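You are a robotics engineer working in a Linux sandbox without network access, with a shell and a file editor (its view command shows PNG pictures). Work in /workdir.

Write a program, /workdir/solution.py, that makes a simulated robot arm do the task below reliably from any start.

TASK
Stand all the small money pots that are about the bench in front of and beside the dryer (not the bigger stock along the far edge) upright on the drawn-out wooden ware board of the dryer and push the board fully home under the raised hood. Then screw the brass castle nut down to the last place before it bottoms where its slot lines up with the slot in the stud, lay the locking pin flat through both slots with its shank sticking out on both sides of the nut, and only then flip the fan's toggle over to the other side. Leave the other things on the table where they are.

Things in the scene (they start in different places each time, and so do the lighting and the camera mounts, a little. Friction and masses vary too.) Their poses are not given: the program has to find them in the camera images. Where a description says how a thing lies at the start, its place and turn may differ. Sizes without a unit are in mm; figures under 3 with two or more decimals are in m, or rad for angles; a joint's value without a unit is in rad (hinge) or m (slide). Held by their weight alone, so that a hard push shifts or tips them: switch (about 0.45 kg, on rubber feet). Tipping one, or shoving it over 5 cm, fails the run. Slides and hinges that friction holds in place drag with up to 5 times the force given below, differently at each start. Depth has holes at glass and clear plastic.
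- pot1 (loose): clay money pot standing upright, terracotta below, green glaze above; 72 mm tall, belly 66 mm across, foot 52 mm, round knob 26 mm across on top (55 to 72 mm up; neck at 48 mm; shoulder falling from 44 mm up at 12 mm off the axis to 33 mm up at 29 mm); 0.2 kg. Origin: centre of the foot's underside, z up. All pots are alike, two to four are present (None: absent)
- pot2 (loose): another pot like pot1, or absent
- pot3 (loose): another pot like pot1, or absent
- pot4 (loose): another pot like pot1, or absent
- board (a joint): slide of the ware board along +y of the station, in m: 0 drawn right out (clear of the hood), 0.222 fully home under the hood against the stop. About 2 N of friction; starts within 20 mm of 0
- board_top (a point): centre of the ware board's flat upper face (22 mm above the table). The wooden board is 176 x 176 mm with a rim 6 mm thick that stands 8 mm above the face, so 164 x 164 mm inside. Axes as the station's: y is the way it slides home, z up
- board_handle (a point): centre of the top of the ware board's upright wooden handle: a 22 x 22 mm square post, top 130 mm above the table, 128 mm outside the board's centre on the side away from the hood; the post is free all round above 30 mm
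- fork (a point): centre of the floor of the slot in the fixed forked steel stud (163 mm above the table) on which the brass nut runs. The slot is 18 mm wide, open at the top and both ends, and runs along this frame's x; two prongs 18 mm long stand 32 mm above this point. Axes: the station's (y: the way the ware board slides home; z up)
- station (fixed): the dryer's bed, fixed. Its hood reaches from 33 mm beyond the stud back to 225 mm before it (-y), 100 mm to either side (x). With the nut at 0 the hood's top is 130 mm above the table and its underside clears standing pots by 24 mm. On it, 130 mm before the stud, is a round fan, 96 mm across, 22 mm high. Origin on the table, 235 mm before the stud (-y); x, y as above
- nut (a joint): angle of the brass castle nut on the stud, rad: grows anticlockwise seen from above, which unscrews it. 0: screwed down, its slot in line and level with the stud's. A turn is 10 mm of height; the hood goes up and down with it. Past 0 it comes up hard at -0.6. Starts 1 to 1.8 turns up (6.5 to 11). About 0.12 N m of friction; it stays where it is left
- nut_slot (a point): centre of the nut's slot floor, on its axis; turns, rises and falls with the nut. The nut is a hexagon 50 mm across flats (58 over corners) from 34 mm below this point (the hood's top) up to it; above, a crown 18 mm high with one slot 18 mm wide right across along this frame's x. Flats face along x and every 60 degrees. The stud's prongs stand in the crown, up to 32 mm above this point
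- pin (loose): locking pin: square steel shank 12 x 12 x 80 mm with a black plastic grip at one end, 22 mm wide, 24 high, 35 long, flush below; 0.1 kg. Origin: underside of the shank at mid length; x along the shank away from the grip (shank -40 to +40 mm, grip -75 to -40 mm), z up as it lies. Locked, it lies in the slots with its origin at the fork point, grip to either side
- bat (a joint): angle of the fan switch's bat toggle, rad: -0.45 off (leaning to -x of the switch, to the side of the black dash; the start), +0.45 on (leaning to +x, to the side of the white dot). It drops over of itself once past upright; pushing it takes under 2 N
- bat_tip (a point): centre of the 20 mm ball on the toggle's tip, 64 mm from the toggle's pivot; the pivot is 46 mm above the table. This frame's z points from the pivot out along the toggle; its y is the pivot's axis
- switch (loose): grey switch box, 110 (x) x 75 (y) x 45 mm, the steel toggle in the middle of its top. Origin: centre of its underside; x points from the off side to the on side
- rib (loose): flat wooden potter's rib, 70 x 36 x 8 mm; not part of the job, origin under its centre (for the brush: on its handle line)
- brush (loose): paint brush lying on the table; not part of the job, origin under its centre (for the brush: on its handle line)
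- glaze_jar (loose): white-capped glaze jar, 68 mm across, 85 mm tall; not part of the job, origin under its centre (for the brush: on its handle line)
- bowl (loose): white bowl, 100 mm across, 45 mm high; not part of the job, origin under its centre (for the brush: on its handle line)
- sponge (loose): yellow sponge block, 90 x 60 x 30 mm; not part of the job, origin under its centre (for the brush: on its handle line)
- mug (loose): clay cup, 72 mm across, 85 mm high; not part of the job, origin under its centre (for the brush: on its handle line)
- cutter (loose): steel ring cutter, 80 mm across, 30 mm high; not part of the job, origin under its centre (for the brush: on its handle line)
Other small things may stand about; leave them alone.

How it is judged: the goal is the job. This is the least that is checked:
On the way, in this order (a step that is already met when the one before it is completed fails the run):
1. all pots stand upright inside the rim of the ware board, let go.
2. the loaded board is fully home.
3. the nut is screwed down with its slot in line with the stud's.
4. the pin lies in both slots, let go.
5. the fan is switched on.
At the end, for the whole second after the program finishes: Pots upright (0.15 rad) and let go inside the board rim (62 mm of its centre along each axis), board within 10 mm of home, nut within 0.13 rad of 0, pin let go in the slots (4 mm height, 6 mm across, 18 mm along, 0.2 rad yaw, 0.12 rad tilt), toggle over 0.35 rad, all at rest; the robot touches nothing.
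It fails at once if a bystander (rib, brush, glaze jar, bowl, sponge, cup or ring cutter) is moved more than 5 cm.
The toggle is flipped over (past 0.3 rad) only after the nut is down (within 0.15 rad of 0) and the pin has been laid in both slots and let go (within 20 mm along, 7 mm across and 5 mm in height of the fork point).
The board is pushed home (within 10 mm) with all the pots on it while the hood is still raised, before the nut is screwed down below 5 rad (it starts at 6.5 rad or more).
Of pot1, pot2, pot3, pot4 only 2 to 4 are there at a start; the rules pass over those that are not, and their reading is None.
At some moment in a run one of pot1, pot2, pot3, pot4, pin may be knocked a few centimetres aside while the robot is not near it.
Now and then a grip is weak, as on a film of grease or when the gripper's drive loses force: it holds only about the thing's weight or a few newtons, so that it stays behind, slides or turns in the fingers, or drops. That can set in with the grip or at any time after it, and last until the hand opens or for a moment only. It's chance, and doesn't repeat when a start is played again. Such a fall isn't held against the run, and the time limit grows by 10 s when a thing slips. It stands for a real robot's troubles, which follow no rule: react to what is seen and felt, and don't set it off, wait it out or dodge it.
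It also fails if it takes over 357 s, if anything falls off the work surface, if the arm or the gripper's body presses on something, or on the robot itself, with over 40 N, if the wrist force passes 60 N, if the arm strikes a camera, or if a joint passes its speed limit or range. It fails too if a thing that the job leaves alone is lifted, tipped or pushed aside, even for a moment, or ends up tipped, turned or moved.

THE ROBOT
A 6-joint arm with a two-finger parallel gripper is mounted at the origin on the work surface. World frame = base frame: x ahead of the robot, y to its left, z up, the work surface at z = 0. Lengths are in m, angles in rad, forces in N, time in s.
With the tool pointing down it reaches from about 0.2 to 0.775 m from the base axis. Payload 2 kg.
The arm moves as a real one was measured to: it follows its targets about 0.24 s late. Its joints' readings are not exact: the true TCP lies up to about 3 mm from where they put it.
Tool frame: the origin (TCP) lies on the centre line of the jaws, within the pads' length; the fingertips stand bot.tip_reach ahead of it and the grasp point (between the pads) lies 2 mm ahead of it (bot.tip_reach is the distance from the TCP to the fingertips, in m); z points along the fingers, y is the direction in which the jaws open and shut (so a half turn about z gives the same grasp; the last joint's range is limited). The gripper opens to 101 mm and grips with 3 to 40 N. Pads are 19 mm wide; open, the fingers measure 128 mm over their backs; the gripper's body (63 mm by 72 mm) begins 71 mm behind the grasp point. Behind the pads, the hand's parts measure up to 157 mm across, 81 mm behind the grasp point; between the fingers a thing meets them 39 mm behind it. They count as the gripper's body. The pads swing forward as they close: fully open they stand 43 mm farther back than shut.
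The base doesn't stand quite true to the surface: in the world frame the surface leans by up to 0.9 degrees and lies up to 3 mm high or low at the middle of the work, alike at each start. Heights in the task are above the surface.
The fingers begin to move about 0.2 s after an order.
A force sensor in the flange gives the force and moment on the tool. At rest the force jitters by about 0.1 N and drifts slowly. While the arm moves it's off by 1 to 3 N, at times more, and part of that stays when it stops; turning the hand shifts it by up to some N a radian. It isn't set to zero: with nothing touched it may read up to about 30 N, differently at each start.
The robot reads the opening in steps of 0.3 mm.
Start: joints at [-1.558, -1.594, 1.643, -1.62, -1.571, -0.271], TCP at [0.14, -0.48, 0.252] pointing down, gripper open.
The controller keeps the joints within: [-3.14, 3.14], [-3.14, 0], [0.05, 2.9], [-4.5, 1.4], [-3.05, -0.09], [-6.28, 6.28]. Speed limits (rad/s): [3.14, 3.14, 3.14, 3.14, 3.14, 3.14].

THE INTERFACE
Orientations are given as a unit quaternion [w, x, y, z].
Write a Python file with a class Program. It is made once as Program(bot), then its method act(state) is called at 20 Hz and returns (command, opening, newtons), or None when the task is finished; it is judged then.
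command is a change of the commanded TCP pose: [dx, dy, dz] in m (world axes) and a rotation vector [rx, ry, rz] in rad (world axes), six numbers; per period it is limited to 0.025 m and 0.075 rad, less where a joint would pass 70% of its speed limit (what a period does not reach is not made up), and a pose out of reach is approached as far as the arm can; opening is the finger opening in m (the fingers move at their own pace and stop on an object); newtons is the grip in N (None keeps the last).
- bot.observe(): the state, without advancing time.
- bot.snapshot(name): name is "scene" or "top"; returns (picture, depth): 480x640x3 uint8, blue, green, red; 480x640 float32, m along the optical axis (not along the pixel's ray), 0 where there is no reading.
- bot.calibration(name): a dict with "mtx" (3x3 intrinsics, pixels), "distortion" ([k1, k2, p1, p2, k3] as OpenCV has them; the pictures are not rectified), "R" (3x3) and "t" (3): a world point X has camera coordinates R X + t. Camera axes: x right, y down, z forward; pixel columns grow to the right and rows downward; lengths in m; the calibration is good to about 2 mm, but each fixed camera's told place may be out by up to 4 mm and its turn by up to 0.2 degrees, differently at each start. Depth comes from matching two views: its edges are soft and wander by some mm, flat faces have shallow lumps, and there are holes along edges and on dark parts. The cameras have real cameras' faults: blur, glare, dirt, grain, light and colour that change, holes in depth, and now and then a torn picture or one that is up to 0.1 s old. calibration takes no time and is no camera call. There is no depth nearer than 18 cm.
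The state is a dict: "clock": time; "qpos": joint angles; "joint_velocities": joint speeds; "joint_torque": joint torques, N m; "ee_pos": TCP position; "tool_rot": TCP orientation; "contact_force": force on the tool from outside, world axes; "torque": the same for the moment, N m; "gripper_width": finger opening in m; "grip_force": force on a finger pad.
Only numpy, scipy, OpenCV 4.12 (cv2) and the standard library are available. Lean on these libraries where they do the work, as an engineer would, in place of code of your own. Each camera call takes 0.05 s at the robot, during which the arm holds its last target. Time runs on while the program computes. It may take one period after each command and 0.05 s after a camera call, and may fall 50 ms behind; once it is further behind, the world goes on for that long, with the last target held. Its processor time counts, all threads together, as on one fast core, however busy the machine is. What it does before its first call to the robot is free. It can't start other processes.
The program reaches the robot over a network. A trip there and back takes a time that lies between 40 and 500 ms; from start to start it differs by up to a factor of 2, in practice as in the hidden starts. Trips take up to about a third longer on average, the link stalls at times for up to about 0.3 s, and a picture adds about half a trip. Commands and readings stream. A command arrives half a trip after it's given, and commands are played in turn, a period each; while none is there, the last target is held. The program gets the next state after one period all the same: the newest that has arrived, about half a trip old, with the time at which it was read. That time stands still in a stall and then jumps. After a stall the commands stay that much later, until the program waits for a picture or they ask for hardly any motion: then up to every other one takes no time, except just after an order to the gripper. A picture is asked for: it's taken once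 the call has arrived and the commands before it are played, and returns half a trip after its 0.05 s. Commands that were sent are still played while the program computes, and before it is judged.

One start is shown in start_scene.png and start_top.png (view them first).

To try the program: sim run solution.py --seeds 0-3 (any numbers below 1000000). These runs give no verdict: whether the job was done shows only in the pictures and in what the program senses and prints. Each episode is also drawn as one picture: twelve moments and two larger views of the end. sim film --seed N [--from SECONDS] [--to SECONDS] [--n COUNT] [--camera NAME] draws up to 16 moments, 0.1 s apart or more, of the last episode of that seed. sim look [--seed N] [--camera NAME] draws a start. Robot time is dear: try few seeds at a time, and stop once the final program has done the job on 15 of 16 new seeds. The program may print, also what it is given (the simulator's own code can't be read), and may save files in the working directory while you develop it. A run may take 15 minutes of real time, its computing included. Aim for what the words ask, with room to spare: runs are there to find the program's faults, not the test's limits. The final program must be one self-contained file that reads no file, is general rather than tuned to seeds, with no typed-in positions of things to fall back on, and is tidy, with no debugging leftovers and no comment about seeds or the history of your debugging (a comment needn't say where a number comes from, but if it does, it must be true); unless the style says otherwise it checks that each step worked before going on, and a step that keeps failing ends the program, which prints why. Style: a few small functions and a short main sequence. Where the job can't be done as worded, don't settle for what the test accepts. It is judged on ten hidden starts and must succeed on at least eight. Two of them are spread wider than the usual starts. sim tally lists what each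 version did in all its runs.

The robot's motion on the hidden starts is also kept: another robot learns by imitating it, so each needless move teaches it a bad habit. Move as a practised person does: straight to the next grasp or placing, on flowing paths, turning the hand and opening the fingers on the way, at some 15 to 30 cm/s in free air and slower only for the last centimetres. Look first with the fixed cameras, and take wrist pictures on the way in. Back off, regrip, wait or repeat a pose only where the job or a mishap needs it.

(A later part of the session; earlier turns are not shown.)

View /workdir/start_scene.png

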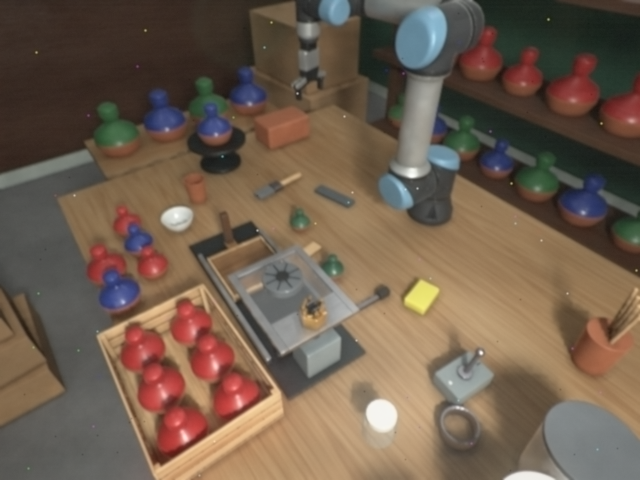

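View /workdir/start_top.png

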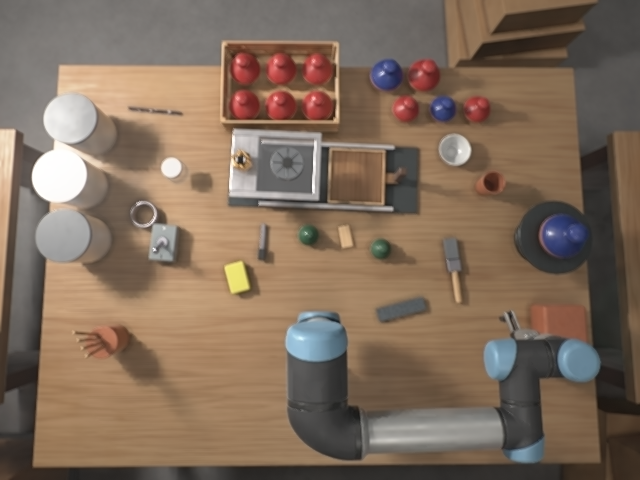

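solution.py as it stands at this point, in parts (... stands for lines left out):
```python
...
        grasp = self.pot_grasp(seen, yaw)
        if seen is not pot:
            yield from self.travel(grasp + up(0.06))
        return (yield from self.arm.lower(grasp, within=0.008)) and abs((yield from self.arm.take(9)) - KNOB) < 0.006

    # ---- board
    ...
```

```bash
cd /workdir; sed -i 's/self.arm.take(9)/self.arm.take(15)/; s/lambda: arm.empty() or arm.bump > 10, /lambda: arm.empty() or (arm.bump > 10 and gap(arm.at, goal) < 0.02), /' p_job.py; sed -i 's/self.bump > 9 or/self.bump > 10 or/' p_arm.py
cat p_vision.py p_arm.py p_job.py p_prog.py > with_prints.py; grep -v "^ *print('" with_prints.py > solution.py; cat solution.py | head -c 29000
```

```bash
cd /workdir; tail -c +29001 solution.py
```

```text
"""Load the pottery dryer, screw its nut down, pin it and switch the fan on.

All poses are in the bench frame: the base frame levelled to the work surface.
"""
from collections import deque

import cv2
import numpy as np
from scipy import ndimage, optimize
from scipy.spatial.transform import Rotation

cv2.setNumThreads(1)

# Lean and height of the work surface in the base frame, measured by touch.
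LEAN = Rotation.from_rotvec([0.0075, -0.0095, 0.0])
BENCH_ORIGIN = np.array([0.0, 0.0, -0.0013])

# The dryer, in the station's frame.
STUD_Y, FORK_Z, PRONG = 0.235, 0.163, 0.032
HOOD_Z, LEAD = 0.130, 0.010 / (2 * np.pi)
NUT_STOP, SIXTH = -0.6, np.pi / 3
BOARD_OUT_Y, BOARD_Z, TRAVEL = -0.117, 0.022, 0.222
HANDLE_Y, HANDLE_Z = -0.128, 0.130

CELL = 0.003  # grid of the plan-view searches


class Failed(Exception):
    """A step that could not be done."""


# ---------------------------------------------------------------- geometry

def place(pose, points):
    """Points given in the frame (x, y, yaw), in the bench frame."""
    c, s = np.cos(pose[2]), np.sin(pose[2])
    return np.asarray(points, float) @ [[c, s, 0], [-s, c, 0], [0, 0, 1]] + [pose[0], pose[1], 0]


def local(pose, points):
    """The inverse of place."""
    return place((0, 0, -pose[2]), np.asarray(points) - [pose[0], pose[1], 0])


def nearest(angle, to, period):
    """The angle, shifted by whole periods, that lies nearest to another."""
    return angle + period * np.round((to - angle) / period)


def gap(a, b):
    """The distance in plan between two points."""
    return np.hypot(a[0] - b[0], a[1] - b[1])


def box(xs, ys, zs):
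    return np.array([(x, y, z) for x in xs for y in ys for z in zs])


def rings(*levels, y=0.0):
    """Points on level circles (radius, height) about one upright axis."""
    a = np.linspace(0, 2 * np.pi, 20, endpoint=False)
    return np.vstack([np.c_[r * np.cos(a), y + r * np.sin(a), z + 0 * a] for r, z in levels])


# ----------------------------------------------------------------- cameras

class Camera:
    def __init__(self, bot, name):
        cal = bot.calibration(name)
        self.bot, self.name = bot, name
        self.mtx, self.distortion = cal["mtx"], cal["distortion"]
        self.rot = cal["R"] @ LEAN.as_matrix()
        self.eye = -self.rot.T @ (cal["R"] @ BENCH_ORIGIN + cal["t"])
        pixels = np.mgrid[:640, :480].T.reshape(-1, 1, 2).astype(np.float32)
        rays = cv2.convertPointsToHomogeneous(cv2.undistortPoints(pixels, self.mtx, self.distortion))
        self.rays = (rays.reshape(480, 640, 3) @ self.rot).astype(np.float32)
        self.warp = None

    def pixels(self, points):
        q = (points - self.eye) @ self.rot.T
        q = q[..., :2] / q[..., 2:]
        r2 = (q * q).sum(-1, keepdims=True)
        q = q * (1 + self.distortion[0] * r2 + self.distortion[1] * r2 * r2)
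        return q * self.mtx.diagonal()[:2] + self.mtx[:2, 2]

    def points(self, height):
        """Where each pixel's ray reaches the given height."""
        return self.eye + self.rays * ((height - self.eye[2]) / self.rays[..., 2])[..., None]

    def measure_warp(self, height):
        """The smooth error of the heights, from the bare bench."""
        x, y, _ = np.moveaxis(self.points(0.0), -1, 0)
        bench = (abs(height) < 0.025) & (x > 0.1) & (x < 0.8) & (abs(y) < 0.65)
        x, y = x.clip(0.1, 0.8), y.clip(-0.65, 0.65)
        basis = np.dstack([x ** 0, x, y, x * x, x * y, y * y])
        a, b = basis[bench][::23], height[bench][::23]
        fit = optimize.least_squares(lambda p: a @ p - b, np.zeros(6), lambda p: a, loss="cauchy", f_scale=0.003)
        return (basis @ fit.x).astype(np.float32)

    def look(self, count=1):
        colours, depths = map(np.array, zip(*[self.bot.snapshot(self.name) for _ in range(count)]))
        readings = (depths > 0).sum(0, dtype=np.float32)
        depth = depths.sum(0) / np.where(readings > 0, readings, np.nan)
        height = np.float32(self.eye[2]) + self.rays[..., 2] * depth
        if self.warp is None:
            self.warp = self.measure_warp(height)
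        return View(self, colours.mean(0, dtype=np.float32), height - self.warp)


class View:
    """A picture as maps of height and of colour relative to the bench around each pixel."""

    def __init__(self, camera, colour, height):
        self.camera, self.colour = camera, colour
        self.hole = np.isnan(height)
        height = np.nan_to_num(height)
        around = cv2.blur(height, (7, 7)) / np.maximum(cv2.blur((~self.hole).astype(np.float32), (7, 7)), 1e-3)
        self.height = np.where(self.hole, around, height)
        logs = np.log(cv2.GaussianBlur(colour, (0, 0), 0.6) + 10)
        bare = ~self.hole & (abs(self.height) < 0.006)
        bare = (bare & (logs[..., 2] > np.median(logs[::8, ::8, 2][bare[::8, ::8]]) - 0.6)).astype(np.float32)
        sums = cv2.resize(cv2.merge([*cv2.split(logs * bare[..., None]), bare]), (80, 60), interpolation=cv2.INTER_AREA)
        sums = cv2.GaussianBlur(sums, (0, 0), 4) + 0.01 * sums.mean((0, 1))
        bench = cv2.resize(sums[..., :3] / sums[..., 3:], (640, 480))
        tint = np.maximum(bench[..., 2] - bench[..., 0], 0.15)
        blue, green, red = cv2.split(logs - bench)
        self.grey = (blue - red) / tint  # 0 on wood, about 1 on grey things
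        share = np.clip((bench[..., 1] - bench[..., 0]) / tint, 0.4, 0.75)
        green = (green - share * red - (1 - share) * blue) / tint
        self.green = np.minimum(green, 0.7 * self.grey)  # about 0 on wood, grey and yellow things
        self.dark = -(blue + green + red) / 3

    def at_height(self, z, tolerance):
        """+1 where a pixel lies at this height, -1 where it is far from it, 0 in holes."""
        return (2 * np.exp(-0.5 * ((self.height - z) / tolerance) ** 2) - 1) * ~self.hole

    def below(self, z, tolerance):
        return vote(self.height, z + tolerance, z - tolerance) * ~self.hole

    def hidden(self, top):
        """Pixels in which something higher than top is in the way."""
        return cv2.dilate((self.height > top + 0.025).astype(np.uint8), np.ones((3, 3))) > 0

    def sample(self, image, points):
        return cv2.remap(image.astype(np.float32), self.camera.pixels(points).astype(np.float32), None, cv2.INTER_LINEAR)


def vote(value, no, yes):
    """-1 at the value no, rising to +1 at the value yes."""
    return np.clip(2 * (value - no) / (yes - no) - 1, -1, 1)


def search(views, layers, top, centre, reach, yaws=(0.0,)):
    """Match a template in plan view; returns the best (score, pose) pairs.

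    A layer is (height, footprint(x, y), votes(view)). Hidden pixels abstain.
    """
    pad = 30
    nx, ny = (np.broadcast_to(reach, 2) / CELL).astype(int) + pad
    x, y = np.mgrid[-nx:nx + 1, -ny:ny + 1] * CELL + np.reshape(centre[:2], (2, 1, 1))
    seen = [~view.hidden(top) for view in views]
    plans = [sum(view.sample(votes(view) * mask, np.dstack([x, y, z + 0 * x])) for view, mask in zip(views, seen))
             for z, _, votes in layers]
    offsets = np.moveaxis(np.mgrid[-pad:pad + 1, -pad:pad + 1, :1][..., 0], 0, -1) * CELL
    scores = []
    for yaw in yaws:
        u, v, _ = np.moveaxis(local((0, 0, yaw), offsets), -1, 0)
        masks = [footprint(u, v).astype(np.float32) for _, footprint, _ in layers]
        votes = np.array([cv2.matchTemplate(plan, mask / mask.sum(), cv2.TM_CCORR) for plan, mask in zip(plans, masks)])
        scores.append(0.6 * votes.mean(0) + 0.4 * votes.min(0))
    best = np.max(scores, 0) / len(views)
    peaks = sorted(zip(*np.nonzero(best == ndimage.maximum_filter(best, 25))), key=lambda ij: -best[ij])[:8]
    return [(best[i, j], np.array([x[i + pad, j + pad], y[i + pad, j + pad], yaws[np.argmax([s[i, j] for s in scores])]]))
            for i, j in peaks]


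class Patch:
    """The part of a view around a thing, to which the thing's outline is fitted.

    An outline is a list of (label, points): convex parts, drawn in order.
    """

    def __init__(self, view, outline, channels, zoom=3, margin=7):
        self.camera, self.zoom = view.camera, zoom
        points = np.vstack([part for _, part in outline])
        uv = self.camera.pixels(points)
        self.corner = np.clip(uv.min(0) - margin, 0, [630, 470]).astype(int)
        u1, v1 = np.maximum(uv.max(0).astype(int) + margin + 1, self.corner + 2)
        crop = np.s_[self.corner[1]:v1, self.corner[0]:u1]
        grow = lambda image: cv2.resize(image[crop].astype(np.float32), None, fx=zoom, fy=zoom)
        self.seen = grow(view.hidden(points[:, 2].max())) < 0.5
        self.channels = [grow(image)[self.seen].astype(float) for image in channels(view)]

    def unexplained(self, outline):
        """Variance left within the outline's regions, less a constant."""
        labels = np.zeros(self.seen.shape, np.uint8)
        uv = (self.camera.pixels(np.vstack([part for _, part in outline])) - self.corner + 0.5) * self.zoom - 0.5
        ends = np.cumsum([len(part) for _, part in outline])
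        for (label, _), corners in zip(outline, np.split((uv * 16).astype(np.int32), ends)):
            cv2.fillConvexPoly(labels, cv2.convexHull(corners), label, cv2.LINE_8, 4)
        labels = labels[self.seen].astype(np.intp)
        counts = np.bincount(labels) + 1e-9
        return -sum((np.bincount(labels, values) ** 2 / counts).sum() for values in self.channels)


def fit(views, outline, start, steps, channels, **options):
    """The parameters near start for which outline(parameters) explains the views best."""
    start, steps = np.asarray(start, float), np.asarray(steps)
    patches = [Patch(view, outline(start), channels, **options) for view in views]

    def cost(u):
        parts = outline(start + u * steps)
        return sum(patch.unexplained(parts) for patch in patches)

    n = len(start)
    simplex = np.vstack([np.zeros(n), np.eye(n)]) - 0.25
    result = optimize.minimize(cost, np.zeros(n), method="Nelder-Mead",
                               options={"initial_simplex": simplex, "xatol": 0.08, "fatol": np.inf, "maxfev": 40 * n})
    return start + result.x * steps


# ---------------------------------------------------------- finding things

def rect(x0, x1, half):
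    return lambda x, y: (x > x0) & (x < x1) & (abs(y) < half)


def border(x0, x1, half, margin, width):
    inner, outer = (rect(x0 - d, x1 + d, half + d) for d in (margin, margin + width))
    return lambda x, y: outer(x, y) & ~inner(x, y)


def annulus(r0, r1):
    return lambda x, y: (np.hypot(x, y) >= r0) & (np.hypot(x, y) < r1)


def posed(pose, outline, base=0.0):
    return [(label, place(pose, part) + [0, 0, base]) for label, part in outline]


def dryer_outline(pose, slide, hood):
    y = BOARD_OUT_Y + slide
    square = lambda half, zs: box((-half, half), (y - half, y + half), zs)
    return posed(pose, [
        (1, box((-0.110, 0.110), (-0.300, 0.290), (0, 0.006))),
        (2, box((-0.104, -0.092), (-0.225, 0.197), (0.020, 0.026))),
        (2, box((0.092, 0.104), (-0.225, 0.197), (0.020, 0.026))),
        (3, square(0.088, (BOARD_Z, 0.030))),
        (4, square(0.082, (0.030,))),
        (5, box((-0.011, 0.011), (y + HANDLE_Y - 0.011, y + HANDLE_Y + 0.011), (0.030, HANDLE_Z))),
        (6, box((-0.100, 0.100), (0.010, 0.268), (hood - 0.006, hood))),
        (7, box((-0.082, 0.082), (0.030, 0.193), (hood,))),
        (8, rings((0.048, hood + 0.010), (0.048, hood + 0.022), y=0.105)),
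        (9, rings((0.016, hood + 0.022), y=0.105)),
        (10, rings((0.027, hood), (0.027, hood + 0.052), y=STUD_Y))])


def dryer_channels(view):
    return [view.dark, 0.5 * view.grey.clip(-1, 2), 0.7 * view.hole]


def hood_height(views, pose):
    """Height of the hood's top, from its end plate and from the fan."""
    x, y = np.mgrid[-0.03:0.03:0.003, -0.02:0.02:0.003]
    heights = [np.median(view.sample(view.height, place(pose, np.dstack([x + cx, y + cy, 0 * x + 0.143 + rise])))) - rise
               for view in views for cx, cy, rise in ((0.06, 0.235, 0), (-0.06, 0.235, 0), (0, 0.105, 0.022))]
    return float(np.median(heights)) + 0.001


def find_dryer(views):
    """The station's pose, the board's slide and the hood's height.

    The cameras are shifted so that they agree on where the dryer is.
    """
    flat = views[0]
    x, y, _ = np.moveaxis(flat.camera.points(0.144), -1, 0)
    glass = flat.hole & (abs(x - 0.55) < 0.3) & (abs(y) < 0.5)
    blobs, _ = ndimage.label(cv2.morphologyEx(glass.astype(np.uint8), cv2.MORPH_OPEN, np.ones((5, 5))))
    window = blobs == 1 + np.argmax(np.bincount(blobs.ravel(), minlength=2)[1:])
    if window.sum() < 800:
        raise Failed("the dryer's hood is not to be seen")
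    centre, _, degrees = cv2.minAreaRect(np.c_[x[window], y[window]].astype(np.float32))
    turns = np.radians(degrees) + np.arange(4) * np.pi / 2
    plate = box(np.linspace(-0.07, 0.07, 8), (0.105, 0.120, 0.135), (0.144,))[None]
    yaw = max(turns, key=lambda a: flat.sample(flat.at_height(0.144, 0.02), place((*centre, a), plate)).sum())
    pose = np.r_[place((*centre, yaw), (0, -0.111, 0))[:2], nearest(yaw, 0, 2 * np.pi)]
    hood = hood_height(views, pose)
    first = fit(views[:1], lambda p: dryer_outline(p, p[3], hood), [*pose, 0.008], (0.004, 0.004, 0.015, 0.008),
                dryer_channels, zoom=2)
    second = fit(views[1:], lambda p: dryer_outline(p, first[3], hood), first[:3], (0.005, 0.005, 0.008),
                 dryer_channels, zoom=2)
    pose = 0.55 * first[:3] + 0.45 * second
    for view, own in zip(views, (first, second)):
        view.camera.eye += place(pose, (0, 0.1, 0)) - place(own, (0, 0.1, 0))
    return pose, first[3], hood


def board_slide(views, station, hood, slides):
    """Which of these distances the board has gone in."""
    patches = [Patch(view, dryer_outline(station, 0, hood), dryer_channels, zoom=1) for view in views]
    return min(slides, key=lambda s: sum(patch.unexplained(dryer_outline(station, s, hood)) for patch in patches))


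def nut_outline(view, station, angle, hood):
    """The faces of the nut and the stud as one camera sees them, far ones first."""
    pose = (*place(station, (0, STUD_Y, 0))[:2], station[2] + angle)
    eye = local(pose, view.camera.eye)[:2]
    floor, top = hood + 0.034, hood + 0.052
    prism = lambda corners, zs: place(pose, [(x, y, z) for x, y in corners for z in zs])
    stud = lambda ys, zs: place(station, box((-0.009, 0.009), STUD_Y + np.array(ys), zs))
    a = (np.arange(7) - 0.5) * SIXTH
    hexagon = 0.0289 * np.c_[np.cos(a), np.sin(a)]
    quarter = np.array([(22, 9), (18, 17), (0, 23), (0, 18), (16, 9)]) / 1000
    crown = sorted((quarter * (i, j) for i in (-1, 1) for j in (-1, 1)), key=lambda wall: wall.mean(0) @ eye)
    walls = [part for wall in crown for part in ((9, prism(wall, (floor, top))), (10, prism(wall, (top,))))]
    return [(1, place(station, box((-0.1, 0.1), (0.193, 0.268), (hood,)))),
            *[(2 + k, prism(hexagon[k:k + 2], (hood, floor))) for k in range(6) if hexagon[k:k + 2].sum(0) @ eye > 0],
            (8, prism(hexagon, (floor,))), *walls[:4],
            (11, stud((-0.014, 0.014), (floor, FORK_Z + PRONG))),
            *[(12, stud((0.009 * s, 0.014 * s), (FORK_Z + PRONG,))) for s in (-1, 1)], *walls[4:]]


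def nut_angle(views, station, hood):
    """The nut's angle: its slot's direction, on the half turn that suits the hood's height."""
    by_height = (hood - HOOD_Z) / LEAD
    angles = by_height + np.linspace(-0.5, 0.5, 49) * np.pi
    cost = 0
    for view in views:
        patch = Patch(view, nut_outline(view, station, 0, hood)[1:], lambda v: [0.7 * v.dark, v.grey.clip(-2, 1.2)],
                      zoom=4, margin=3)
        cost += np.array([patch.unexplained(nut_outline(view, station, a, hood)) for a in angles])
    return angles[np.argmin(ndimage.gaussian_filter1d(cost, 1.0))]


POT = [(1, rings((0.026, 0), (0.033, 0.018), (0.033, 0.026))),
       (2, rings((0.033, 0.026), (0.029, 0.033), (0.012, 0.045))),
       (2, rings((0.010, 0.045), (0.013, 0.057), (0.013, 0.064), (0.007, 0.072)))]
PIN_AXIS = [(-0.072, 0, 0), (0.040, 0, 0)]
PIN = [(1, box((-0.040, 0.040), (-0.006, 0.006), (0, 0.012))),
       (2, box((-0.075, -0.040), (-0.011, 0.011), (0, 0.024)))]


def match_pots(views, centre, reach, base=0.0):
    """Scores and places of upright pots that stand at the height base."""
    green = lambda view: vote(view.green, 0.05, 0.35)
    layers = [(base + 0.062, annulus(0, 0.010), lambda view: view.at_height(base + 0.062, 0.012)),
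              (base + 0.062, annulus(0, 0.010), green),
              (base + 0.037, annulus(0.012, 0.027), lambda view: view.at_height(base + 0.040, 0.014)),
              (base + 0.037, annulus(0.012, 0.027), green),
              (base + 0.020, annulus(0.042, 0.050), lambda view: view.below(base + 0.025, 0.010))]
    return search(views, layers, base + 0.072, centre, reach)


def fit_pot(views, spot, others):
    """The centre of the foot of the pot at about this spot, which may have others close by."""
    others = [other for other in others if 0.03 < gap(other, spot) < 0.12]
    outline = lambda xy: [(label, part + pot) for label, part in POT for pot in (*others, (*xy, spot[2]))]
    channels = lambda view: [view.green.clip(0, 0.6), 0.25 * view.grey.clip(0, 1.2)]
    return np.r_[fit(views, outline, spot[:2], (0.004, 0.004), channels), spot[2]]


def match_pin(views, centre, reach, base=0.0, yaws=np.arange(36) * np.pi / 18):
    """Scores and poses of pins that lie at the height base."""
    grip, shank = rect(-0.073, -0.042, 0.009), rect(-0.036, 0.038, 0.005)
    side = lambda sign: lambda x, y: rect(-0.025, 0.040, 0.003)(x, y - sign * 0.016)
    layers = [(base + 0.022, grip, lambda view: vote(view.dark, -0.25, 0.25)),
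              (base + 0.022, grip, lambda view: view.at_height(base + 0.020, 0.010)),
              (base + 0.011, shank, lambda view: view.at_height(base + 0.010, 0.010)),
              (base + 0.006, border(-0.075, 0.040, 0.011, 0.010, 0.008), lambda view: view.below(base + 0.011, 0.005))]
    if base == 0:
        grey, wood = (lambda view: vote(view.grey, 0.1, 0.5)), (lambda view: vote(view.grey, 0.7, 0.3))
        layers += [(0.022, grip, grey), (0.011, shank, grey), (0.006, side(1), wood), (0.006, side(-1), wood),
                   (0.012, border(-0.075, 0.040, 0.011, 0.006, 0.006), wood)]
    return search(views, layers, base + 0.04, centre, reach, yaws)


def fit_pin(views, guess, base=0.0):
    """The pin's (x, y, yaw, height of its underside)."""
    channels = lambda view: [view.grey.clip(-0.2, 1.2), view.dark, (view.height - base).clip(-0.01, 0.025) / 0.04]
    return np.r_[fit(views, lambda p: posed(p, PIN, base), guess, (0.003, 0.003, 0.08), channels, margin=4), base]


def points_near(view, pose, xs, half, lowest):
    """The seen points above the height lowest, in a strip along the pose's x axis, in its frame."""
    high = ~view.hole & (view.height > lowest)
    points = local(pose, view.camera.points(view.height)[high])
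    return points[rect(*xs, half)(points[:, 0], points[:, 1])]


def pin_held_level(view, pin):
    """Whether the far half of the shank is where it would be on a level pin."""
    shank = points_near(view, pin, (0.005, 0.045), 0.015, pin[3] - 0.014)
    return (shank[:, 2] < pin[3] + 0.025).sum() > 25


def grip_offset(view, pin):
    """How far (along, across, up) the pin's grip is from where it is with the pin locked; None if it is not near."""
    grip = points_near(view, pin, (-0.095, -0.039), 0.025, FORK_Z + 0.008)
    if len(grip) < 40:
        return None
    return np.r_[np.median(grip[:, :2], 0) + (0.055, 0), np.percentile(grip[:, 2], 80) - FORK_Z - 0.023]


def pin_seated(view, pin):
    """Whether the pin's grip is beside the nut, at the height it has only when the shank lies in both slots."""
    offset = grip_offset(view, pin)
    return offset is not None and (abs(offset) < (0.010, 0.008, 0.007)).all()


def match_switch(views, centre, reach):
    lid = rect(-0.052, 0.052, 0.035)
    layers = [(0.045, lid, lambda view: view.at_height(0.045, 0.010)),
              (0.045, lid, lambda view: vote(view.grey, 0.1, 0.6)),
              (0.045, border(-0.055, 0.055, 0.0375, 0.006, 0.012), lambda view: view.below(0.030, 0.010))]
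    return search(views, layers, 0.045, centre, reach, np.arange(18) * np.pi / 18)


def switch_outline(pose, lean=None):
    parts = [(1, box((-0.055, 0.055), (-0.0375, 0.0375), (0.002, 0.045))), (2, box((-0.055, 0.055), (-0.0375, 0.0375), (0.045,)))]
    if lean is not None:
        tip = np.array([0.064 * np.sin(lean), 0, 0.046 + 0.064 * np.cos(lean)])
        ball = rings((0.005, -0.009), (0.010, -0.002), (0.010, 0.002), (0.005, 0.009)) + tip
        parts += [(3, np.vstack([rings((0.005, 0.046)), rings((0.005, 0)) + tip])), (3, ball)]
    return posed(pose, parts)


def fit_switch(views, guess):
    channels = lambda view: [view.grey.clip(-0.2, 1.2), 0.5 * view.dark, view.height.clip(0, 0.045) / 0.045]
    return fit(views, switch_outline, guess, (0.004, 0.004, 0.08), channels)


def toggle_side(views, pose):
    """Positive if the toggle leans to +x of the pose, negative if to -x."""
    def risen(view, lean):
        points = np.vstack([rings((0.004, 0)) + [r * np.sin(lean), 0, 0.046 + r * np.cos(lean)] for r in (0.05, 0.058, 0.066)])
        standing = (view.height > 0.062) * (view.height < 0.125) + 0.5 * view.hole
        return view.sample(standing, place(pose, points)[None]).mean()
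    return np.mean([risen(view, 0.45) - risen(view, -0.45) for view in views])


def clutter(view):
    """Points on everything that stands on the bench, the robot left out."""
    height = cv2.medianBlur(view.height, 3)
    robot = cv2.dilate((height > 0.23).astype(np.uint8), np.ones((13, 13))) > 0
    points = view.camera.points(height)[(height > 0.016) & ~robot]
    return points[(points[:, 0] < 0.8) & (np.hypot(points[:, 0], points[:, 1]) > 0.2) & (abs(points[:, 1]) < 0.8)]


def distance_to_line(points, a, b):
    """Distance in plan from points to the segment from a to b."""
    a, span = np.asarray(a)[:2], np.subtract(b[:2], a[:2])
    along = np.clip((points[:, :2] - a) @ span / (span @ span + 1e-12), 0, 1)
    return np.linalg.norm(points[:, :2] - a - along[:, None] * span, axis=1)


def hand_room(points, pose, tips, opening):
    """The gap between the hand at (x, y, yaw), fingertips at the height tips, and the points."""
    x, y, h = (local(pose, points) - [0, 0, tips]).T
    half_x = np.interp(h, (0.028, 0.032, 0.070, 0.075), (0.010, 0.016, 0.016, 0.032))
    half_y = opening / 2 + np.interp(h, (0.025, 0.045), (0.014, 0.030))
    return np.maximum(abs(x) - half_x, abs(y) - half_y)[h > -0.004].min(initial=1.0)


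# --------------------------------------------------------------------- arm

PERIOD = 0.05
FAST, SLOW = 0.28, 0.06  # m/s
TURN_RATE, JOINT_RATE = 1.4, 2.0  # rad/s, of the hand and of the last joint


def up(height):
    return np.array([0, 0, height, 0.0])


class Arm:
    """The commanded pose (x, y, z, yaw) of the downward tool, and what the robot reports.

    Its motions are generators that yield once per control period.
    """

    def __init__(self, bot):
        self.tip_reach = bot.tip_reach
        self.recent = deque(maxlen=6)
        self.read(bot.observe())
        self.pose = self.at.copy()
        self.sent = self.at.copy()
        self.levelling = LEAN.as_rotvec()
        self.opening, self.newtons = self.width, 15.0

    def read(self, state):
        self.clock, self.width, self.squeeze = state["clock"], state["gripper_width"], state["grip_force"]
        self.force = np.array(state["contact_force"])
        # The sensor's zero wanders as the hand turns, so contacts are told by sudden rises.
        self.recent.append(np.array([self.force[2], state["torque"][2]]))
        self.bump, self.jam = self.recent[-1] - self.recent[0]
        axis = (LEAN.inv() * Rotation.from_quat(state["tool_rot"], scalar_first=True)).apply([1, 0, 0])
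        yaw = nearest(np.arctan2(axis[1], axis[0]), state["qpos"][0] - state["qpos"][5], 2 * np.pi)
        self.at = np.r_[LEAN.inv().apply(state["ee_pos"] - BENCH_ORIGIN), yaw]

    def command(self):
        step, self.sent = self.pose - self.sent, self.pose.copy()
        turn, self.levelling = LEAN.apply([0, 0, step[3]]) + self.levelling, 0
        return np.r_[LEAN.apply(step[:3]), turn], self.opening, self.newtons

    def tcp_z(self, tips, width):
        """The TCP's height that puts the fingertips at this height, at this opening."""
        return tips + self.tip_reach - (0.055 - np.sqrt(0.055 ** 2 - (width / 2 + 0.003) ** 2))

    def yaw_range(self, xy):
        """The yaws that the last joint allows above this place."""
        base = np.arctan2(xy[1], xy[0]) - np.arcsin(0.1333 / np.hypot(*xy[:2]))
        return base - 6.2, base + 6.2

    def near_yaw(self, yaw, xy, period=np.pi):
        low, high = self.yaw_range(xy)
        return nearest(yaw, np.clip(self.pose[3], low + period / 2, high - period / 2), period)

    def glide(self, *legs, ease=0.5, rate=TURN_RATE):
        """Follow legs (pose, speed) in one flowing motion, rounding the corners."""
        poses = np.array([self.pose] + [pose for pose, _ in legs])
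        steps = np.diff(poses, axis=0)
        turns, swings = abs(steps[:, 3]), abs(np.diff(np.arctan2(poses[:, 1], poses[:, 0])))
        spans = np.max([np.linalg.norm(steps[:, :3], axis=1) / [speed for _, speed in legs],
                        turns / rate, (turns + swings) / JOINT_RATE], 0)
        times = np.r_[0, np.cumsum(spans + 1e-6)]
        window = np.hanning(round(ease / PERIOD) + 1)[1:-1]
        ticks = np.arange(2 - len(window), times[-1] / PERIOD + len(window)) * PERIOD
        path = [np.convolve(np.interp(ticks, times, axis), window / window.sum(), "valid") for axis in poses.T]
        for pose in np.transpose(path):
            self.pose = pose.copy()
            yield

    def unless(self, stop, *motions):
        """Make the motions in turn, breaking off if stop(); returns whether they were finished."""
        for motion in motions:
            for _ in motion:
                if stop():
                    return False
                yield
        return True

    def lower(self, goal, speed=0.2, within=0.003):
        """Go down to the goal, slowly at the end; returns False if something is in the way or the load is lost."""
        laden = not self.empty()
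        upset = lambda: self.bump > 10 or (laden and self.empty())
        near = goal + up(np.clip(self.pose[2] - goal[2], 0, 0.015))
        if (yield from self.unless(upset, self.glide((near, speed), (goal, min(speed, SLOW))), self.settle(within))):
            return True
        yield from self.glide((np.r_[self.pose[:2], self.at[2], self.pose[3]], FAST), ease=0.1)
        return False

    def rise(self, height):
        yield from self.glide((self.pose + up(height), FAST), ease=0.2)

    def until(self, done, seconds):
        """Hold still until done() or for this long; returns done()."""
        for _ in range(round(seconds / PERIOD)):
            if done():
                break
            yield
        return done()

    def pause(self, seconds):
        yield from self.until(lambda: False, seconds)

    def settle(self, within):
        """Wait until the hand has caught up with its commanded pose."""
        yield from self.until(lambda: np.abs((self.at - self.pose) * [1, 1, 1, 0.2]).max() < within, 1.5)

    def close(self, newtons):
        """Shut the fingers; returns the width at which they stop."""
        self.opening, self.newtons = 0.0, newtons
        widths = []

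        def stopped():
            widths.append((self.clock, self.width))
            earlier = [w for t, w in widths if t < self.clock - 0.08]
            return self.width < 0.003 or bool(earlier and self.squeeze > 0.5 and earlier[-1] - self.width < 0.0005)

        yield from self.until(stopped, 2.0)
        return self.width

    def take(self, newtons):
        """Grip a loose thing, such that the fingers do not snap shut above it if it drops; returns its width."""
        width = yield from self.close(newtons)
        self.opening = max(width - 0.002, 0.0)
        return width

    def empty(self):
        return self.squeeze < 0.3

    def open(self, opening):
        """Open the fingers, and wait until they have let go."""
        free = min(self.width + 0.003, opening - 0.001)
        self.opening = opening
        if not self.empty():
            yield from self.until(lambda: self.width > free, 2.0)

    def centre_jaws(self, width, rest):
        """Shift along the jaws until they hold a fixed thing of this width evenly; returns the shift."""
        along = place((0, 0, self.pose[3]), (0, 1, 0))
        push = (self.force - rest) @ along
        play = np.clip(self.width - width, 0, 0.02) / 2 * np.sign(push) if abs(push) > 8 else 0
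        shift = along * ((self.at - self.pose)[:3] @ along + play)
        yield from self.glide((self.pose + np.r_[sh
```

```text
ift, 0], 0.03), ease=0.2)
        if np.linalg.norm(shift) > 0.0015:
            yield from self.pause(0.35)
        return shift[:2]


# --------------------------------------------------------------------- job

KNOB, POST, FLATS, PIN_GRIP = 0.025, 0.022, 0.050, 0.022  # widths between the jaws
KNOB_TIPS, PIN_TIPS = 0.052, 0.0055  # fingertips above the thing's underside
POT_OPENING, NUT_OPENING = 0.056, 0.074
BENCH = (0.45, 0.0), (0.32, 0.65)  # centre and reach of the part of the bench that is searched
TRIES = 4


def orbit(track):
    """The fixed axis, and the hand's offset from it, from (yaw, x + iy) samples of a hand that turns with a nut."""
    yaws, places = np.array(track).T
    turns = np.exp(1j * yaws)
    spread = turns - turns.mean()
    offset = np.vdot(spread, places - places.mean()) / (np.vdot(spread, spread).real + 0.03)
    return places.mean() - offset * turns.mean(), offset


class Job:
    """What is known of the scene, and the steps of the job."""

    def __init__(self, bot):
        self.arm = Arm(bot)
        self.top, self.scene = Camera(bot, "top"), Camera(bot, "scene")
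        self.start = self.arm.pose.copy()
        self.loose, self.loaded, self.pot_count = [], [], 2
        self.clutter = np.empty((0, 3))

    def run(self):
        self.survey()
        yield from self.load_pots()
        yield from self.retry("the board does not go home", self.push_board, self.refind_board)
        yield from self.reach_nut()
        yield from self.retry("the nut does not screw down", self.screw_nut, tries=TRIES + 2)
        yield from self.retry("the pin does not lie in the slots", self.lay_pin, self.refind_pin, tries=TRIES + 1)
        yield from self.retry("the toggle does not go over", self.flip_toggle)
        print("Done.")

    def retry(self, trouble, step, recover=None, tries=TRIES):
        for attempt in range(tries):
            if attempt and recover:
                yield from recover()
            if (yield from step()):
                return
            print(f"{self.arm.clock:.1f} s: {trouble} yet")
        raise Failed(trouble)

    # ---- knowing the scene

    def look(self, count=2):
        return [self.top.look(count), self.scene.look(count)]

    def survey(self):
        for _ in range(TRIES):
            views = self.look()
            self.station, self.slide, self.hood = find_dryer(views)
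            score, pose = match_switch(views, *BENCH)[0]
            if score > 0.35 and self.see_pots(views) and self.see_pin(views, BENCH):
                break
        else:
            raise Failed("the pots, the pin and the switch are not all to be seen")
        self.nut = nut_angle(views, self.station, self.hood)
        self.switch = fit_switch(views, pose)
        self.switch[2] += np.pi * (toggle_side(views, self.switch) > 0)
        self.pin_start = self.pin.copy()
        self.map_clutter(views[0], 2.0)

    def map_clutter(self, view, radius):
        """Note what stands on the bench within this radius of the pin, other than pots, pin and hood."""
        points = clutter(view)
        x, y, z = local(self.station, points).T
        points = points[~((abs(x) < 0.112) & (abs(y - 0.139) < 0.141) & (z > 0.1))]
        for a, b, size in [(pot, pot, 0.042) for pot in self.loose] + [(*place(self.pin, PIN_AXIS), 0.018)]:
            points = points[distance_to_line(points, a, b) > size]
        near = lambda points: distance_to_line(points, self.pin, self.pin) < radius
        self.clutter = np.vstack([self.clutter[~near(self.clutter)], points[near(points)]])

    def look_from_aside(self, found, point, what):
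        """Take the arm out of the cameras' way, to above this point; returns views in which found(views)."""
        yield from self.travel(np.r_[point[:2], 0.25, self.arm.near_yaw(self.arm.pose[3], point)])
        yield from self.arm.settle(0.02)
        for _ in range(3):
            views = self.look()
            if found(views):
                return views
        raise Failed(f"{what} cannot be found")

    def on_dryer(self, x, y, z=0.0):
        return place(self.station, (x, y, z))

    def support(self, point):
        """The height of what a thing at this place stands on."""
        x, y, _ = local(self.station, (*point[:2], 0))
        if abs(x) < 0.10 and 0.010 < y < 0.268:
            return self.hood
        return BOARD_Z if abs(x) < 0.11 and abs(y - BOARD_OUT_Y - self.slide) < 0.10 else 0.0

    def shift_scene(self, shift):
        """Move all that was seen by what touch says the cameras are out by."""
        for points in (self.station, self.switch, self.pin, self.pin_start, self.top.eye, self.scene.eye,
                       self.clutter, *self.loaded):
            points[..., :2] += shift

    def obstacles(self):
        handle = box((-0.011, 0.011), BOARD_OUT_Y + self.slide + HANDLE_Y + np.array([-0.011, 0.011]), (HANDLE_Z,))
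        hood = box(np.linspace(-0.1, 0.1, 21), np.linspace(0.010, 0.268, 27), (self.hood,))
        nut, fan = rings((0.029, FORK_Z + PRONG), y=STUD_Y), rings((0.048, self.hood + 0.022), y=0.105)
        pots = [rings((0.033, 0.035), (0.013, 0.072)) + pot for pot in self.loose + self.loaded]
        return np.vstack([self.clutter, place(self.station, np.vstack([handle, hood, nut, fan])), *pots])

    def route(self, goal, hang=0.017, radius=0.06):
        """Legs of the lowest arch to the goal that clears everything, with a load hanging this far below the TCP."""
        poses = np.linspace(self.arm.pose, goal, 2 + int(gap(goal, self.arm.pose) / 0.02))
        points = self.obstacles()
        points = points[distance_to_line(points, poses[0], goal) < radius]
        clear = [points[np.linalg.norm(points[:, :2] - pose[:2], axis=1) < radius, 2].max(initial=0.01) for pose in poses]
        poses[:, 2] = np.maximum(poses[:, 2], np.array(clear) + hang + 0.03)
        profile = np.float32([*enumerate(poses[:, 2]), (0, -1), (len(poses) - 1, -1)])
        arch = np.sort(cv2.convexHull(profile, returnPoints=False).ravel())[:-2]
        return [(pose, FAST) for pose in (*poses[arch], goal)]

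    def travel(self, goal, opening=None):
        """Take the empty hand to the goal, setting the fingers once it is under way."""
        arm, start = self.arm, self.arm.pose[:2].copy()
        for _ in arm.glide(*self.route(goal)):
            if opening is not None and gap(arm.pose, start) > 0.02:
                arm.opening = opening
            yield
        arm.opening = arm.opening if opening is None else opening

    # ---- pots

    def free_slots(self):
        """The places on the board that loaded pots leave free, far ones first."""
        slots = [self.on_dryer(0.040 * i, BOARD_OUT_Y + self.slide + 0.040 * j, BOARD_Z)
                 for i, j in ((1, 1), (1, -1), (-1, -1), (-1, 1))]
        return [slot for slot in slots if all(gap(slot, pot) > 0.069 for pot in self.loaded)]

    def see_pots(self, views):
        """Take stock of the pots; returns whether all of them are seen."""
        self.slide = board_slide(views, self.station, self.hood, self.slide + np.linspace(-0.02, 0.02, 21))
        areas = ((0.0, *BENCH), (BOARD_Z, self.on_dryer(0, BOARD_OUT_Y), 0.13), (self.hood, self.on_dryer(0, 0.13), 0.14))
        found = [(score, pose, base) for base, centre, reach in areas for score, pose in match_pots(views, centre, reach, base)
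                 if score > 0.18 and self.support(pose) == base]
        spots = []
        for _, pose, base in sorted(found, key=lambda match: -match[0]):
            if len(spots) < 4 and all(gap(spot, pose) > 0.05 for spot in spots):
                spots.append(np.r_[pose[:2], base])
        pots = [fit_pot(views, spot, spots) for spot in spots]
        if len(pots) < self.pot_count:
            return False
        on_board = lambda pot: abs(local(self.station, pot)[:2] - (0, BOARD_OUT_Y + self.slide))
        self.loose, self.loaded = [], []
        for pot in pots:
            (self.loaded if pot[2] == BOARD_Z and on_board(pot).max() < 0.052 else self.loose).append(pot)
        self.loaded.sort(key=lambda pot: np.linalg.norm(on_board(pot) - 0.040))
        while len(self.free_slots()) < len(self.loose):
            self.loose.append(self.loaded.pop())
        self.pot_count, self.pots_view = len(pots), views[-1]
        return True

    def load_pots(self):
        """Load the pots; ends above the board's handle, having seen them all on the board."""
        mishaps = 0
        while self.loose:
            if not (yield from self.load_pot()):
                mishaps += 1
                print(f"{self.arm.clock:.1f} s: a pot did not get to the board")
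                if mishaps > TRIES:
                    raise Failed("the pots do not get to the board")
                yield from self.arm.open(POT_OPENING)
                yield from self.arm.rise(max(0.2 - self.arm.pose[2], 0.03))
                yield from self.refind_pots()
            if not self.loose:
                yield from self.travel(self.handle_grasp() + up(0.05))
                if not self.see_pots(self.look(1)) or self.loose:
                    yield from self.refind_pots()

    def refind_pots(self):
        if not self.see_pots(self.look()):
            yield from self.look_from_aside(self.see_pots, self.start, "a pot")

    def next_move(self):
        """(pot, slot): a pot that is astray on the board goes first, else the one nearest the hand."""
        free, strays = self.free_slots(), [pot for pot in self.loose if pot[2] == BOARD_Z]
        if not strays:
            return min(self.loose, key=lambda pot: gap(pot, self.arm.pose)), free[-len(self.loose)]
        room = lambda pot, slot: min([0.072] + [gap(slot, other) for other in strays if other is not pot])
        return max(((pot, slot) for pot in strays for slot in free), key=lambda move: (room(*move), -gap(*move)))

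    def load_pot(self):
        """Move one pot to the board, or back to where it stood if its slot turns out to be taken."""
        arm = self.arm
        pot, slot = self.next_move()
        self.loose = [other for other in self.loose if other is not pot]
        yaw = arm.near_yaw(self.station[2] + np.pi / 2, slot)
        if not (yield from self.pick_pot(pot, slot, yaw)):
            return False
        picked = arm.pose.copy()
        if not (yield from self.set_pot_down(np.r_[slot[:2], arm.tcp_z(BOARD_Z + KNOB_TIPS, KNOB), yaw], bool(self.loaded))):
            if not arm.empty():
                yield from self.set_pot_down(picked, False)
            return False
        self.loaded.append(slot)
        yield from arm.open(POT_OPENING)
        return True

    def slot_taken(self, view, slot, pot=None):
        """Whether a pot, other than this one, is seen in the slot's way."""
        return any(score > 0.14 and gap(pose, slot) < 0.062 and (pot is None or gap(pose, pot) > 0.03)
                   for score, pose in match_pots([view], slot, 0.09, BOARD_Z))

    def set_pot_down(self, goal, look_first):
        """Carry the pot to the goal; returns whether it stands there, still in the hand."""
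        arm = self.arm
        legs = self.route(goal + up(0.105 if look_first else 0.02), arm.tcp_z(KNOB_TIPS, KNOB), 0.055)
        if look_first:
            if not (yield from arm.unless(arm.empty, arm.glide(*legs))) or self.slot_taken(self.scene.look(), goal):
                return False
            legs = [(goal + up(0.02), 0.2)]
        motions = arm.glide(*legs, (goal + up(0.001), SLOW)), arm.settle(0.002)
        yield from arm.unless(lambda: arm.empty() or (arm.bump > 10 and gap(arm.at, goal) < 0.02), *motions)
        return not arm.empty() and arm.at[2] < goal[2] + 0.011 and gap(arm.at, goal) < 0.005

    def pot_grasp(self, pot, yaw):
        """The grasp on the knob that is turned least from yaw and leaves the hand room."""
        points, tips = self.obstacles(), pot[2] + KNOB_TIPS
        points = points[distance_to_line(points, pot, pot) < 0.12]
        merit = lambda a: min(hand_room(points, (*pot[:2], a), tips, POT_OPENING), 0.02) - 0.003 * abs(a - yaw)
        return np.r_[pot[:2], self.arm.tcp_z(tips, KNOB), max(yaw + np.arange(-6, 7) * np.pi / 12, key=merit)]

    def spot_pot(self, view, pot):
        """Where the pot stands now, or None. The view in which it was found shows the camera's bias there."""
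        found = [(score, pose) for score, pose in match_pots([view], pot, 0.11, pot[2])
                 if score > 0.12 and all(gap(pose, other) > 0.04 for other in self.loose + self.loaded)]
        if not found:
            return None
        score, pose = found[0]
        others = self.loose + self.loaded
        bias = np.clip(fit_pot([self.pots_view], pot, others) - pot, -0.008, 0.008)
        seen = fit_pot([view], np.r_[pose[:2], pot[2]], others) - bias
        return pot if gap(seen, pot) < 0.006 else seen if score > 0.4 else None

    def pick_pot(self, pot, slot, yaw):
        """Grip the pot by its knob, after checking that neither it nor a pot near its slot has been knocked."""
        yield from self.travel(self.pot_grasp(pot, yaw) + up(0.08), POT_OPENING)
        view = self.scene.look()
        seen = self.spot_pot(view, pot)
        if seen is None or self.slot_taken(view, slot, seen):
            return False
        grasp = self.pot_grasp(seen, yaw)
        if seen is not pot:
            yield from self.travel(grasp + up(0.06))
        return (yield from self.arm.lower(grasp, within=0.008)) and abs((yield from self.arm.take(15)) - KNOB) < 0.006

    # ---- board

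    def handle_grasp(self):
        post = self.on_dryer(0, BOARD_OUT_Y + self.slide + HANDLE_Y - 0.002)
        return np.r_[post[:2], self.arm.tcp_z(HANDLE_Z - 0.024, POST), self.arm.near_yaw(self.station[2] + np.pi / 2, post)]

    def push_board(self):
        """Push by the handle with a light grip, which gives when the board meets its stop."""
        arm, grasp = self.arm, self.handle_grasp()
        if gap(arm.pose, grasp) > 0.006:
            yield from self.travel(grasp + up(0.05), 0.05)
        if not (yield from arm.lower(grasp)):
            return False
        rest = arm.force
        if not -0.004 < (yield from arm.close(11)) - POST < 0.02:
            return False
        self.shift_scene((yield from arm.centre_jaws(POST, rest)))
        ahead = np.r_[place((0, 0, self.station[2]), (0, 1, 0)), 0]
        to_go = TRAVEL - self.slide
        home = arm.pose + ahead * to_go
        self.loaded = []
        drags = [0.0]

        def stopped():
            drag = (rest - arm.force) @ ahead[:3]
            if 0.015 < (home - arm.at) @ ahead < to_go - 0.005:
                drags.append(drag)
            return drag > max(np.median(drags) + 6, 10 if len(drags) > 20 else 15)

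        legs = [(home - ahead * min(short, to_go), speed) for short, speed in ((0.02, 0.16), (0.003, 0.04), (-0.010, 0.012))]
        yield from arm.unless(lambda: stopped() or arm.width < POST - 0.006, arm.glide(*legs), arm.pause(0.5))
        if not stopped() or (home - arm.at) @ ahead > 0.006:
            return False
        self.slide = TRAVEL
        yield from arm.open(0.05)
        return True

    def refind_board(self):
        yield from self.arm.open(0.05)
        yield from self.arm.rise(0.27 - self.arm.pose[2])
        self.slide = board_slide(self.look(), self.station, self.hood, np.linspace(0, TRAVEL, 75))

    # ---- nut

    def nut_grasp(self):
        """A grasp on the flats, with the wrist wound back as far as the turning still to do needs."""
        stud = self.on_dryer(0, STUD_Y)
        low, high = self.arm.yaw_range(stud)
        wound = min(max(low + self.nut - NUT_STOP + 0.9, self.arm.pose[3]), high - SIXTH / 2)
        yaw = nearest(self.station[2] + self.nut + SIXTH / 2, wound, SIXTH)
        return np.r_[stud[:2], self.arm.tcp_z(HOOD_Z + self.nut * LEAD + 0.019, FLATS), yaw]

    def reach_nut(self):
        yield from self.travel(self.nut_grasp() + up(0.05), NUT_OPENING)
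        if not (yield from self.arm.lower(self.nut_grasp(), 0.12)):
            raise Failed("the hand does not get down round the nut")

    def grip_nut(self, grasp):
        arm = self.arm
        if np.abs(grasp - arm.pose).max() > 1e-4:
            yield from arm.glide((grasp, SLOW), ease=0.3)
        yield from arm.settle(0.003)
        rest = arm.force
        yield from arm.close(10)
        yield from arm.centre_jaws(FLATS, rest)
        arm.newtons = 24

    def screw_nut(self):
        """Run the nut down until it bottoms, then turn it back to where the slots line up."""
        arm = self.arm
        if not (yield from self.run_nut_down()):
            yield from arm.open(NUT_OPENING)
            return False
        yield from arm.open(0.064)  # meeting the stop skews the pads on the flats
        self.nut, self.hood = NUT_STOP, HOOD_Z
        grasp = self.nut_grasp()
        grasp[3] = nearest(grasp[3], arm.pose[3] + 0.2, SIXTH)
        yield from self.grip_nut(grasp)
        yield from arm.glide((arm.pose - NUT_STOP * np.array([0, 0, LEAD, 1]), FAST), rate=1.0)
        yield from arm.settle(0.002)
        on_flats = abs(arm.width - FLATS) < 0.001
        self.nut = 0.0 if on_flats else NUT_STOP / 2
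        yield from arm.open(NUT_OPENING)
        return on_flats

    def run_nut_down(self):
        """Turn until the nut bottoms (True), or the grip slips or the wrist runs out (False).

        The hand follows the circle that the nut leads it on, which also shows where the stud really is.
        """
        arm = self.arm
        yield from self.grip_nut(self.nut_grasp())
        start, low = arm.pose[3], arm.yaw_range(arm.pose)[0]
        zero = start - self.nut
        bottomed = lambda: arm.jam > (0.5 if start - arm.at[3] > 0.35 else 0.9)  # setting off also takes torque
        track, rate, tightest, idle = [], 0.0, arm.width, 0
        while not bottomed() and arm.width < tightest + 0.003 and idle < 12:
            tightest = min(tightest, arm.width)
            if arm.width < tightest + 0.001:
                self.nut = arm.at[3] - zero
                track.append((arm.at[3], complex(*arm.at[:2])))
            axis, offset = orbit(track[-120:])
            rate = min(rate + 0.08, TURN_RATE, 0.35 + 3 * max(arm.pose[3] - zero - NUT_STOP - 0.2, 0), 4 * (arm.pose[3] - low))
            idle += rate < 0.05
            arm.pose[2:] -= np.array([LEAD, 1]) * rate * PERIOD
            aim = axis + offset * np.exp(1j * arm.pose[3])
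            arm.pose[:2] += np.clip([aim.real, aim.imag] - arm.pose[:2], -0.0005, 0.0005)
            yield
        if len(track) > 40:
            self.shift_scene([axis.real, axis.imag] - self.on_dryer(0, STUD_Y)[:2])
        self.nut += np.pi * (self.nut < NUT_STOP - 0.3)
        return bottomed()

    # ---- pin

    def see_pin(self, views, area, sure=0.45):
        """Find the pin in this area of the bench or, once the hood is down, on the hood."""
        places = [(0.0, *area)] + [(HOOD_Z, self.on_dryer(0, 0.17), 0.11)] * (self.hood == HOOD_Z)
        found = [(score, pose, base) for base, centre, reach in places for score, pose in match_pin(views, centre, reach, base)
                 if score > sure and self.support(pose) == base]
        if found:
            _, pose, base = max(found, key=lambda match: match[0])
            self.pin, self.pin_view = fit_pin(views, pose, base), views[-1]
        return bool(found)

    def locked_pin(self):
        """The pin's pose in the slots: grip towards the robot, a little past the middle as the grip's end is the heavier."""
        return np.r_[self.on_dryer(0.006, STUD_Y)[:2], self.station[2], FORK_Z]

    def refind_pin(self):
        yield from self.arm.open(0.044)
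        yield from self.arm.rise(max(0.22 - self.arm.pose[2], 0.04))
        view, locked, area = self.scene.look(2), self.locked_pin(), (self.pin, 0.2)
        offset = grip_offset(view, locked)
        if offset is not None:
            self.pin, self.pin_view = np.r_[place(locked, offset)[:2], locked[2:]], view
        elif not self.see_pin([view], area, 0.6):
            yield from self.pin_from_aside(area)

    def pin_from_aside(self, area):
        point = self.pin[:2] + (0.05, -0.27)
        views = yield from self.look_from_aside(lambda views: self.see_pin(views, area, 0.42), point, "the pin")
        self.map_clutter(views[0], 0.13)

    def pin_unmoved(self):
        """Whether the pin looks to the scene camera as it did when it was found."""
        pin, sightings = self.pin, []
        for view in (self.pin_view, self.scene.look()):
            score, pose = match_pin([view], pin, 0.015, pin[3], pin[2] + np.array([-0.15, 0, 0.15]))[0]
            sightings.append((score, place(fit_pin([view], pose, pin[3]), PIN_AXIS)))
        (before, was), (score, now) = sightings
        return score > before - 0.3 and np.linalg.norm(now - was, axis=1).max() < 0.007

    def reach_pin(self):
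        """Go above the pin, following it if it has been knocked aside."""
        grasp, opening, _ = self.pin_grasp()
        yield from self.travel(grasp + up(0.11), opening)
        if self.pin_unmoved():
            return
        area = self.pin, 0.13
        if not self.see_pin([self.scene.look(2)], area, 0.6) or self.pin_holds()[0][0] < 0.010:
            yield from self.pin_from_aside(area)
        grasp, opening, _ = self.pin_grasp()
        yield from self.travel(grasp + up(0.06), opening)

    def pin_holds(self):
        """The roomiest (room, place along the pin, opening) for holding it by the grip, and by the shank."""
        points = self.obstacles()
        points = points[distance_to_line(points, self.pin, self.pin) < 0.16]

        def hold(along, opening, width):
            pose = (*place(self.pin, (along, 0, 0))[:2], self.pin[2])
            return min(hand_room(points, pose, self.pin[3] + PIN_TIPS, opening), (opening - width) / 2, 0.011), along, opening

        grip = [hold(along, opening, PIN_GRIP) for along in (-0.055, -0.050, -0.046) for opening in (0.045, 0.039, 0.033)]
        shank = [hold(along, opening, 0.012) for along in np.arange(-0.02, 0.031, 0.01) for opening in (0.034, 0.026)]
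        return [max(holds, key=lambda hold: hold[0]) for holds in (grip, shank)]

    def pin_grasp(self):
        """(grasp, opening, place along the pin): on its grip, or on the shank if the grip is hemmed in."""
        grip, shank = self.pin_holds()
        room, along, opening = grip if grip[0] > min(0.004, shank[0]) else shank
        xy = place(self.pin, (along, 0, 0))[:2]
        z = self.arm.tcp_z(self.pin[3] + PIN_TIPS, PIN_GRIP)
        if room < -0.002:
            raise Failed("there is no room for the fingers beside the pin")
        return np.r_[xy, z, self.arm.near_yaw(self.pin[2], xy)], opening, along

    def holding(self, pin, grasp, along):
        """The hand's pose that brings the pin, taken from self.pin with this grasp, to the given pose."""
        return np.r_[place(pin, (along, 0, 0))[:2], grasp[2] + pin[3] - self.pin[3], grasp[3] + pin[2] - self.pin[2]]

    def lay_pin(self):
        """Lay the pin in the slots; ends above the toggle, having seen it lie there."""
        arm = self.arm
        yield from self.reach_pin()
        grasp, _, along = self.pin_grasp()
        if not ((yield from arm.lower(grasp, within=0.005)) and 0.008 < (yield from arm.take(25)) < 0.028):
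            return False
        locked = self.locked_pin()
        goal = self.holding(locked, grasp, along)
        goal[3] = arm.near_yaw(goal[3], goal, 2 * np.pi)
        if along > -0.04 or not (yield from self.insert_pin(locked, goal)):
            yield from self.put_pin_down(grasp, along)
            return False
        yield from arm.open(0.04)
        yield from self.travel(self.toggle_push()[0] + up(0.06), 0.0)
        return any(pin_seated(self.scene.look(), locked) for _ in range(2))

    def insert_pin(self, locked, goal):
        """Returns whether the pin was still held level above the slots, and then met nothing on its way down."""
        arm, hover = self.arm, PRONG + 0.024
        legs = self.route(goal + up(hover), goal[2] - FORK_Z, 0.09)
        return ((yield from arm.unless(arm.empty, arm.glide(*legs), arm.settle(0.01)))
                and any(pin_held_level(self.scene.look(), locked + [0, 0, 0, hover]) for _ in range(2))
                and ((yield from arm.lower(goal + up(0.001), SLOW, 0.0015)) or arm.empty()))

    def put_pin_down(self, grasp, along):
        """Lay a badly held pin on a clear spot, swinging down about its tip in case it hangs."""
        arm = self.arm
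        if arm.empty():
            return
        points = self.obstacles()
        heading = self.pin[2] + arm.pose[3] - grasp[3]
        spots = [np.r_[self.pin_start[:2] + (x, y), heading, 0.004] for x, y, _ in box(*[np.linspace(-0.08, 0.08, 5)] * 2, (0,))]
        spot = max(spots, key=lambda spot: min(distance_to_line(points, *place(spot, PIN_AXIS)).min(), 0.06)
                   - 0.05 * gap(spot, self.pin_start))
        length = 0.040 - along
        arc = [self.holding(spot, grasp, 0.040 - length * np.cos(a)) + up(length * np.sin(a)) for a in np.linspace(1.5, 0, 6)]
        yield from arm.glide(*self.route(arc[0] + up(0.02), grasp[2] - self.pin[3] + length, 0.09))
        arm.newtons = 6
        yield from arm.unless(lambda: arm.bump > 12, arm.glide(*[(pose, 0.08) for pose in arc]), arm.settle(0.003))
        self.pin = spot

    # ---- toggle

    def toggle_push(self):
        """Where the shut fingers start and end the push that takes the toggle past upright."""
        start, end = place(self.switch, [(-0.062, 0, 0), (-0.005, 0, 0)])[:, :2]
        rest = self.arm.tcp_z(0.094, 0.0), self.arm.near_yaw(self.switch[2], start)
        return np.r_[start, rest], np.r_[end, rest]

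    def flip_toggle(self):
        arm = self.arm
        start, end = self.toggle_push()
        away = (start + end) / 2 + up(0.07)
        yield from arm.glide((start + up(0.06), FAST), (start, 0.15), (end, 0.07), ease=0.4)
        yield from arm.glide((away, 0.2))
        yield from arm.settle(0.02)
        views = [self.scene.look()]
        if toggle_side(views, self.switch) > 0.3:
            return True
        views = [self.scene.look(2)]
        self.switch = fit_switch(views, self.switch)
        return toggle_side(views, self.switch) > 0.3


class Program:
    def __init__(self, bot):
        self.job = Job(bot)
        self.steps = self.job.run()

    def act(self, state):
        self.job.arm.read(state)
        try:
            next(self.steps)
        except StopIteration:
            return None
        except Failed as reason:
            print("Stopped:", reason)
            return None
        return self.job.arm.command()
```

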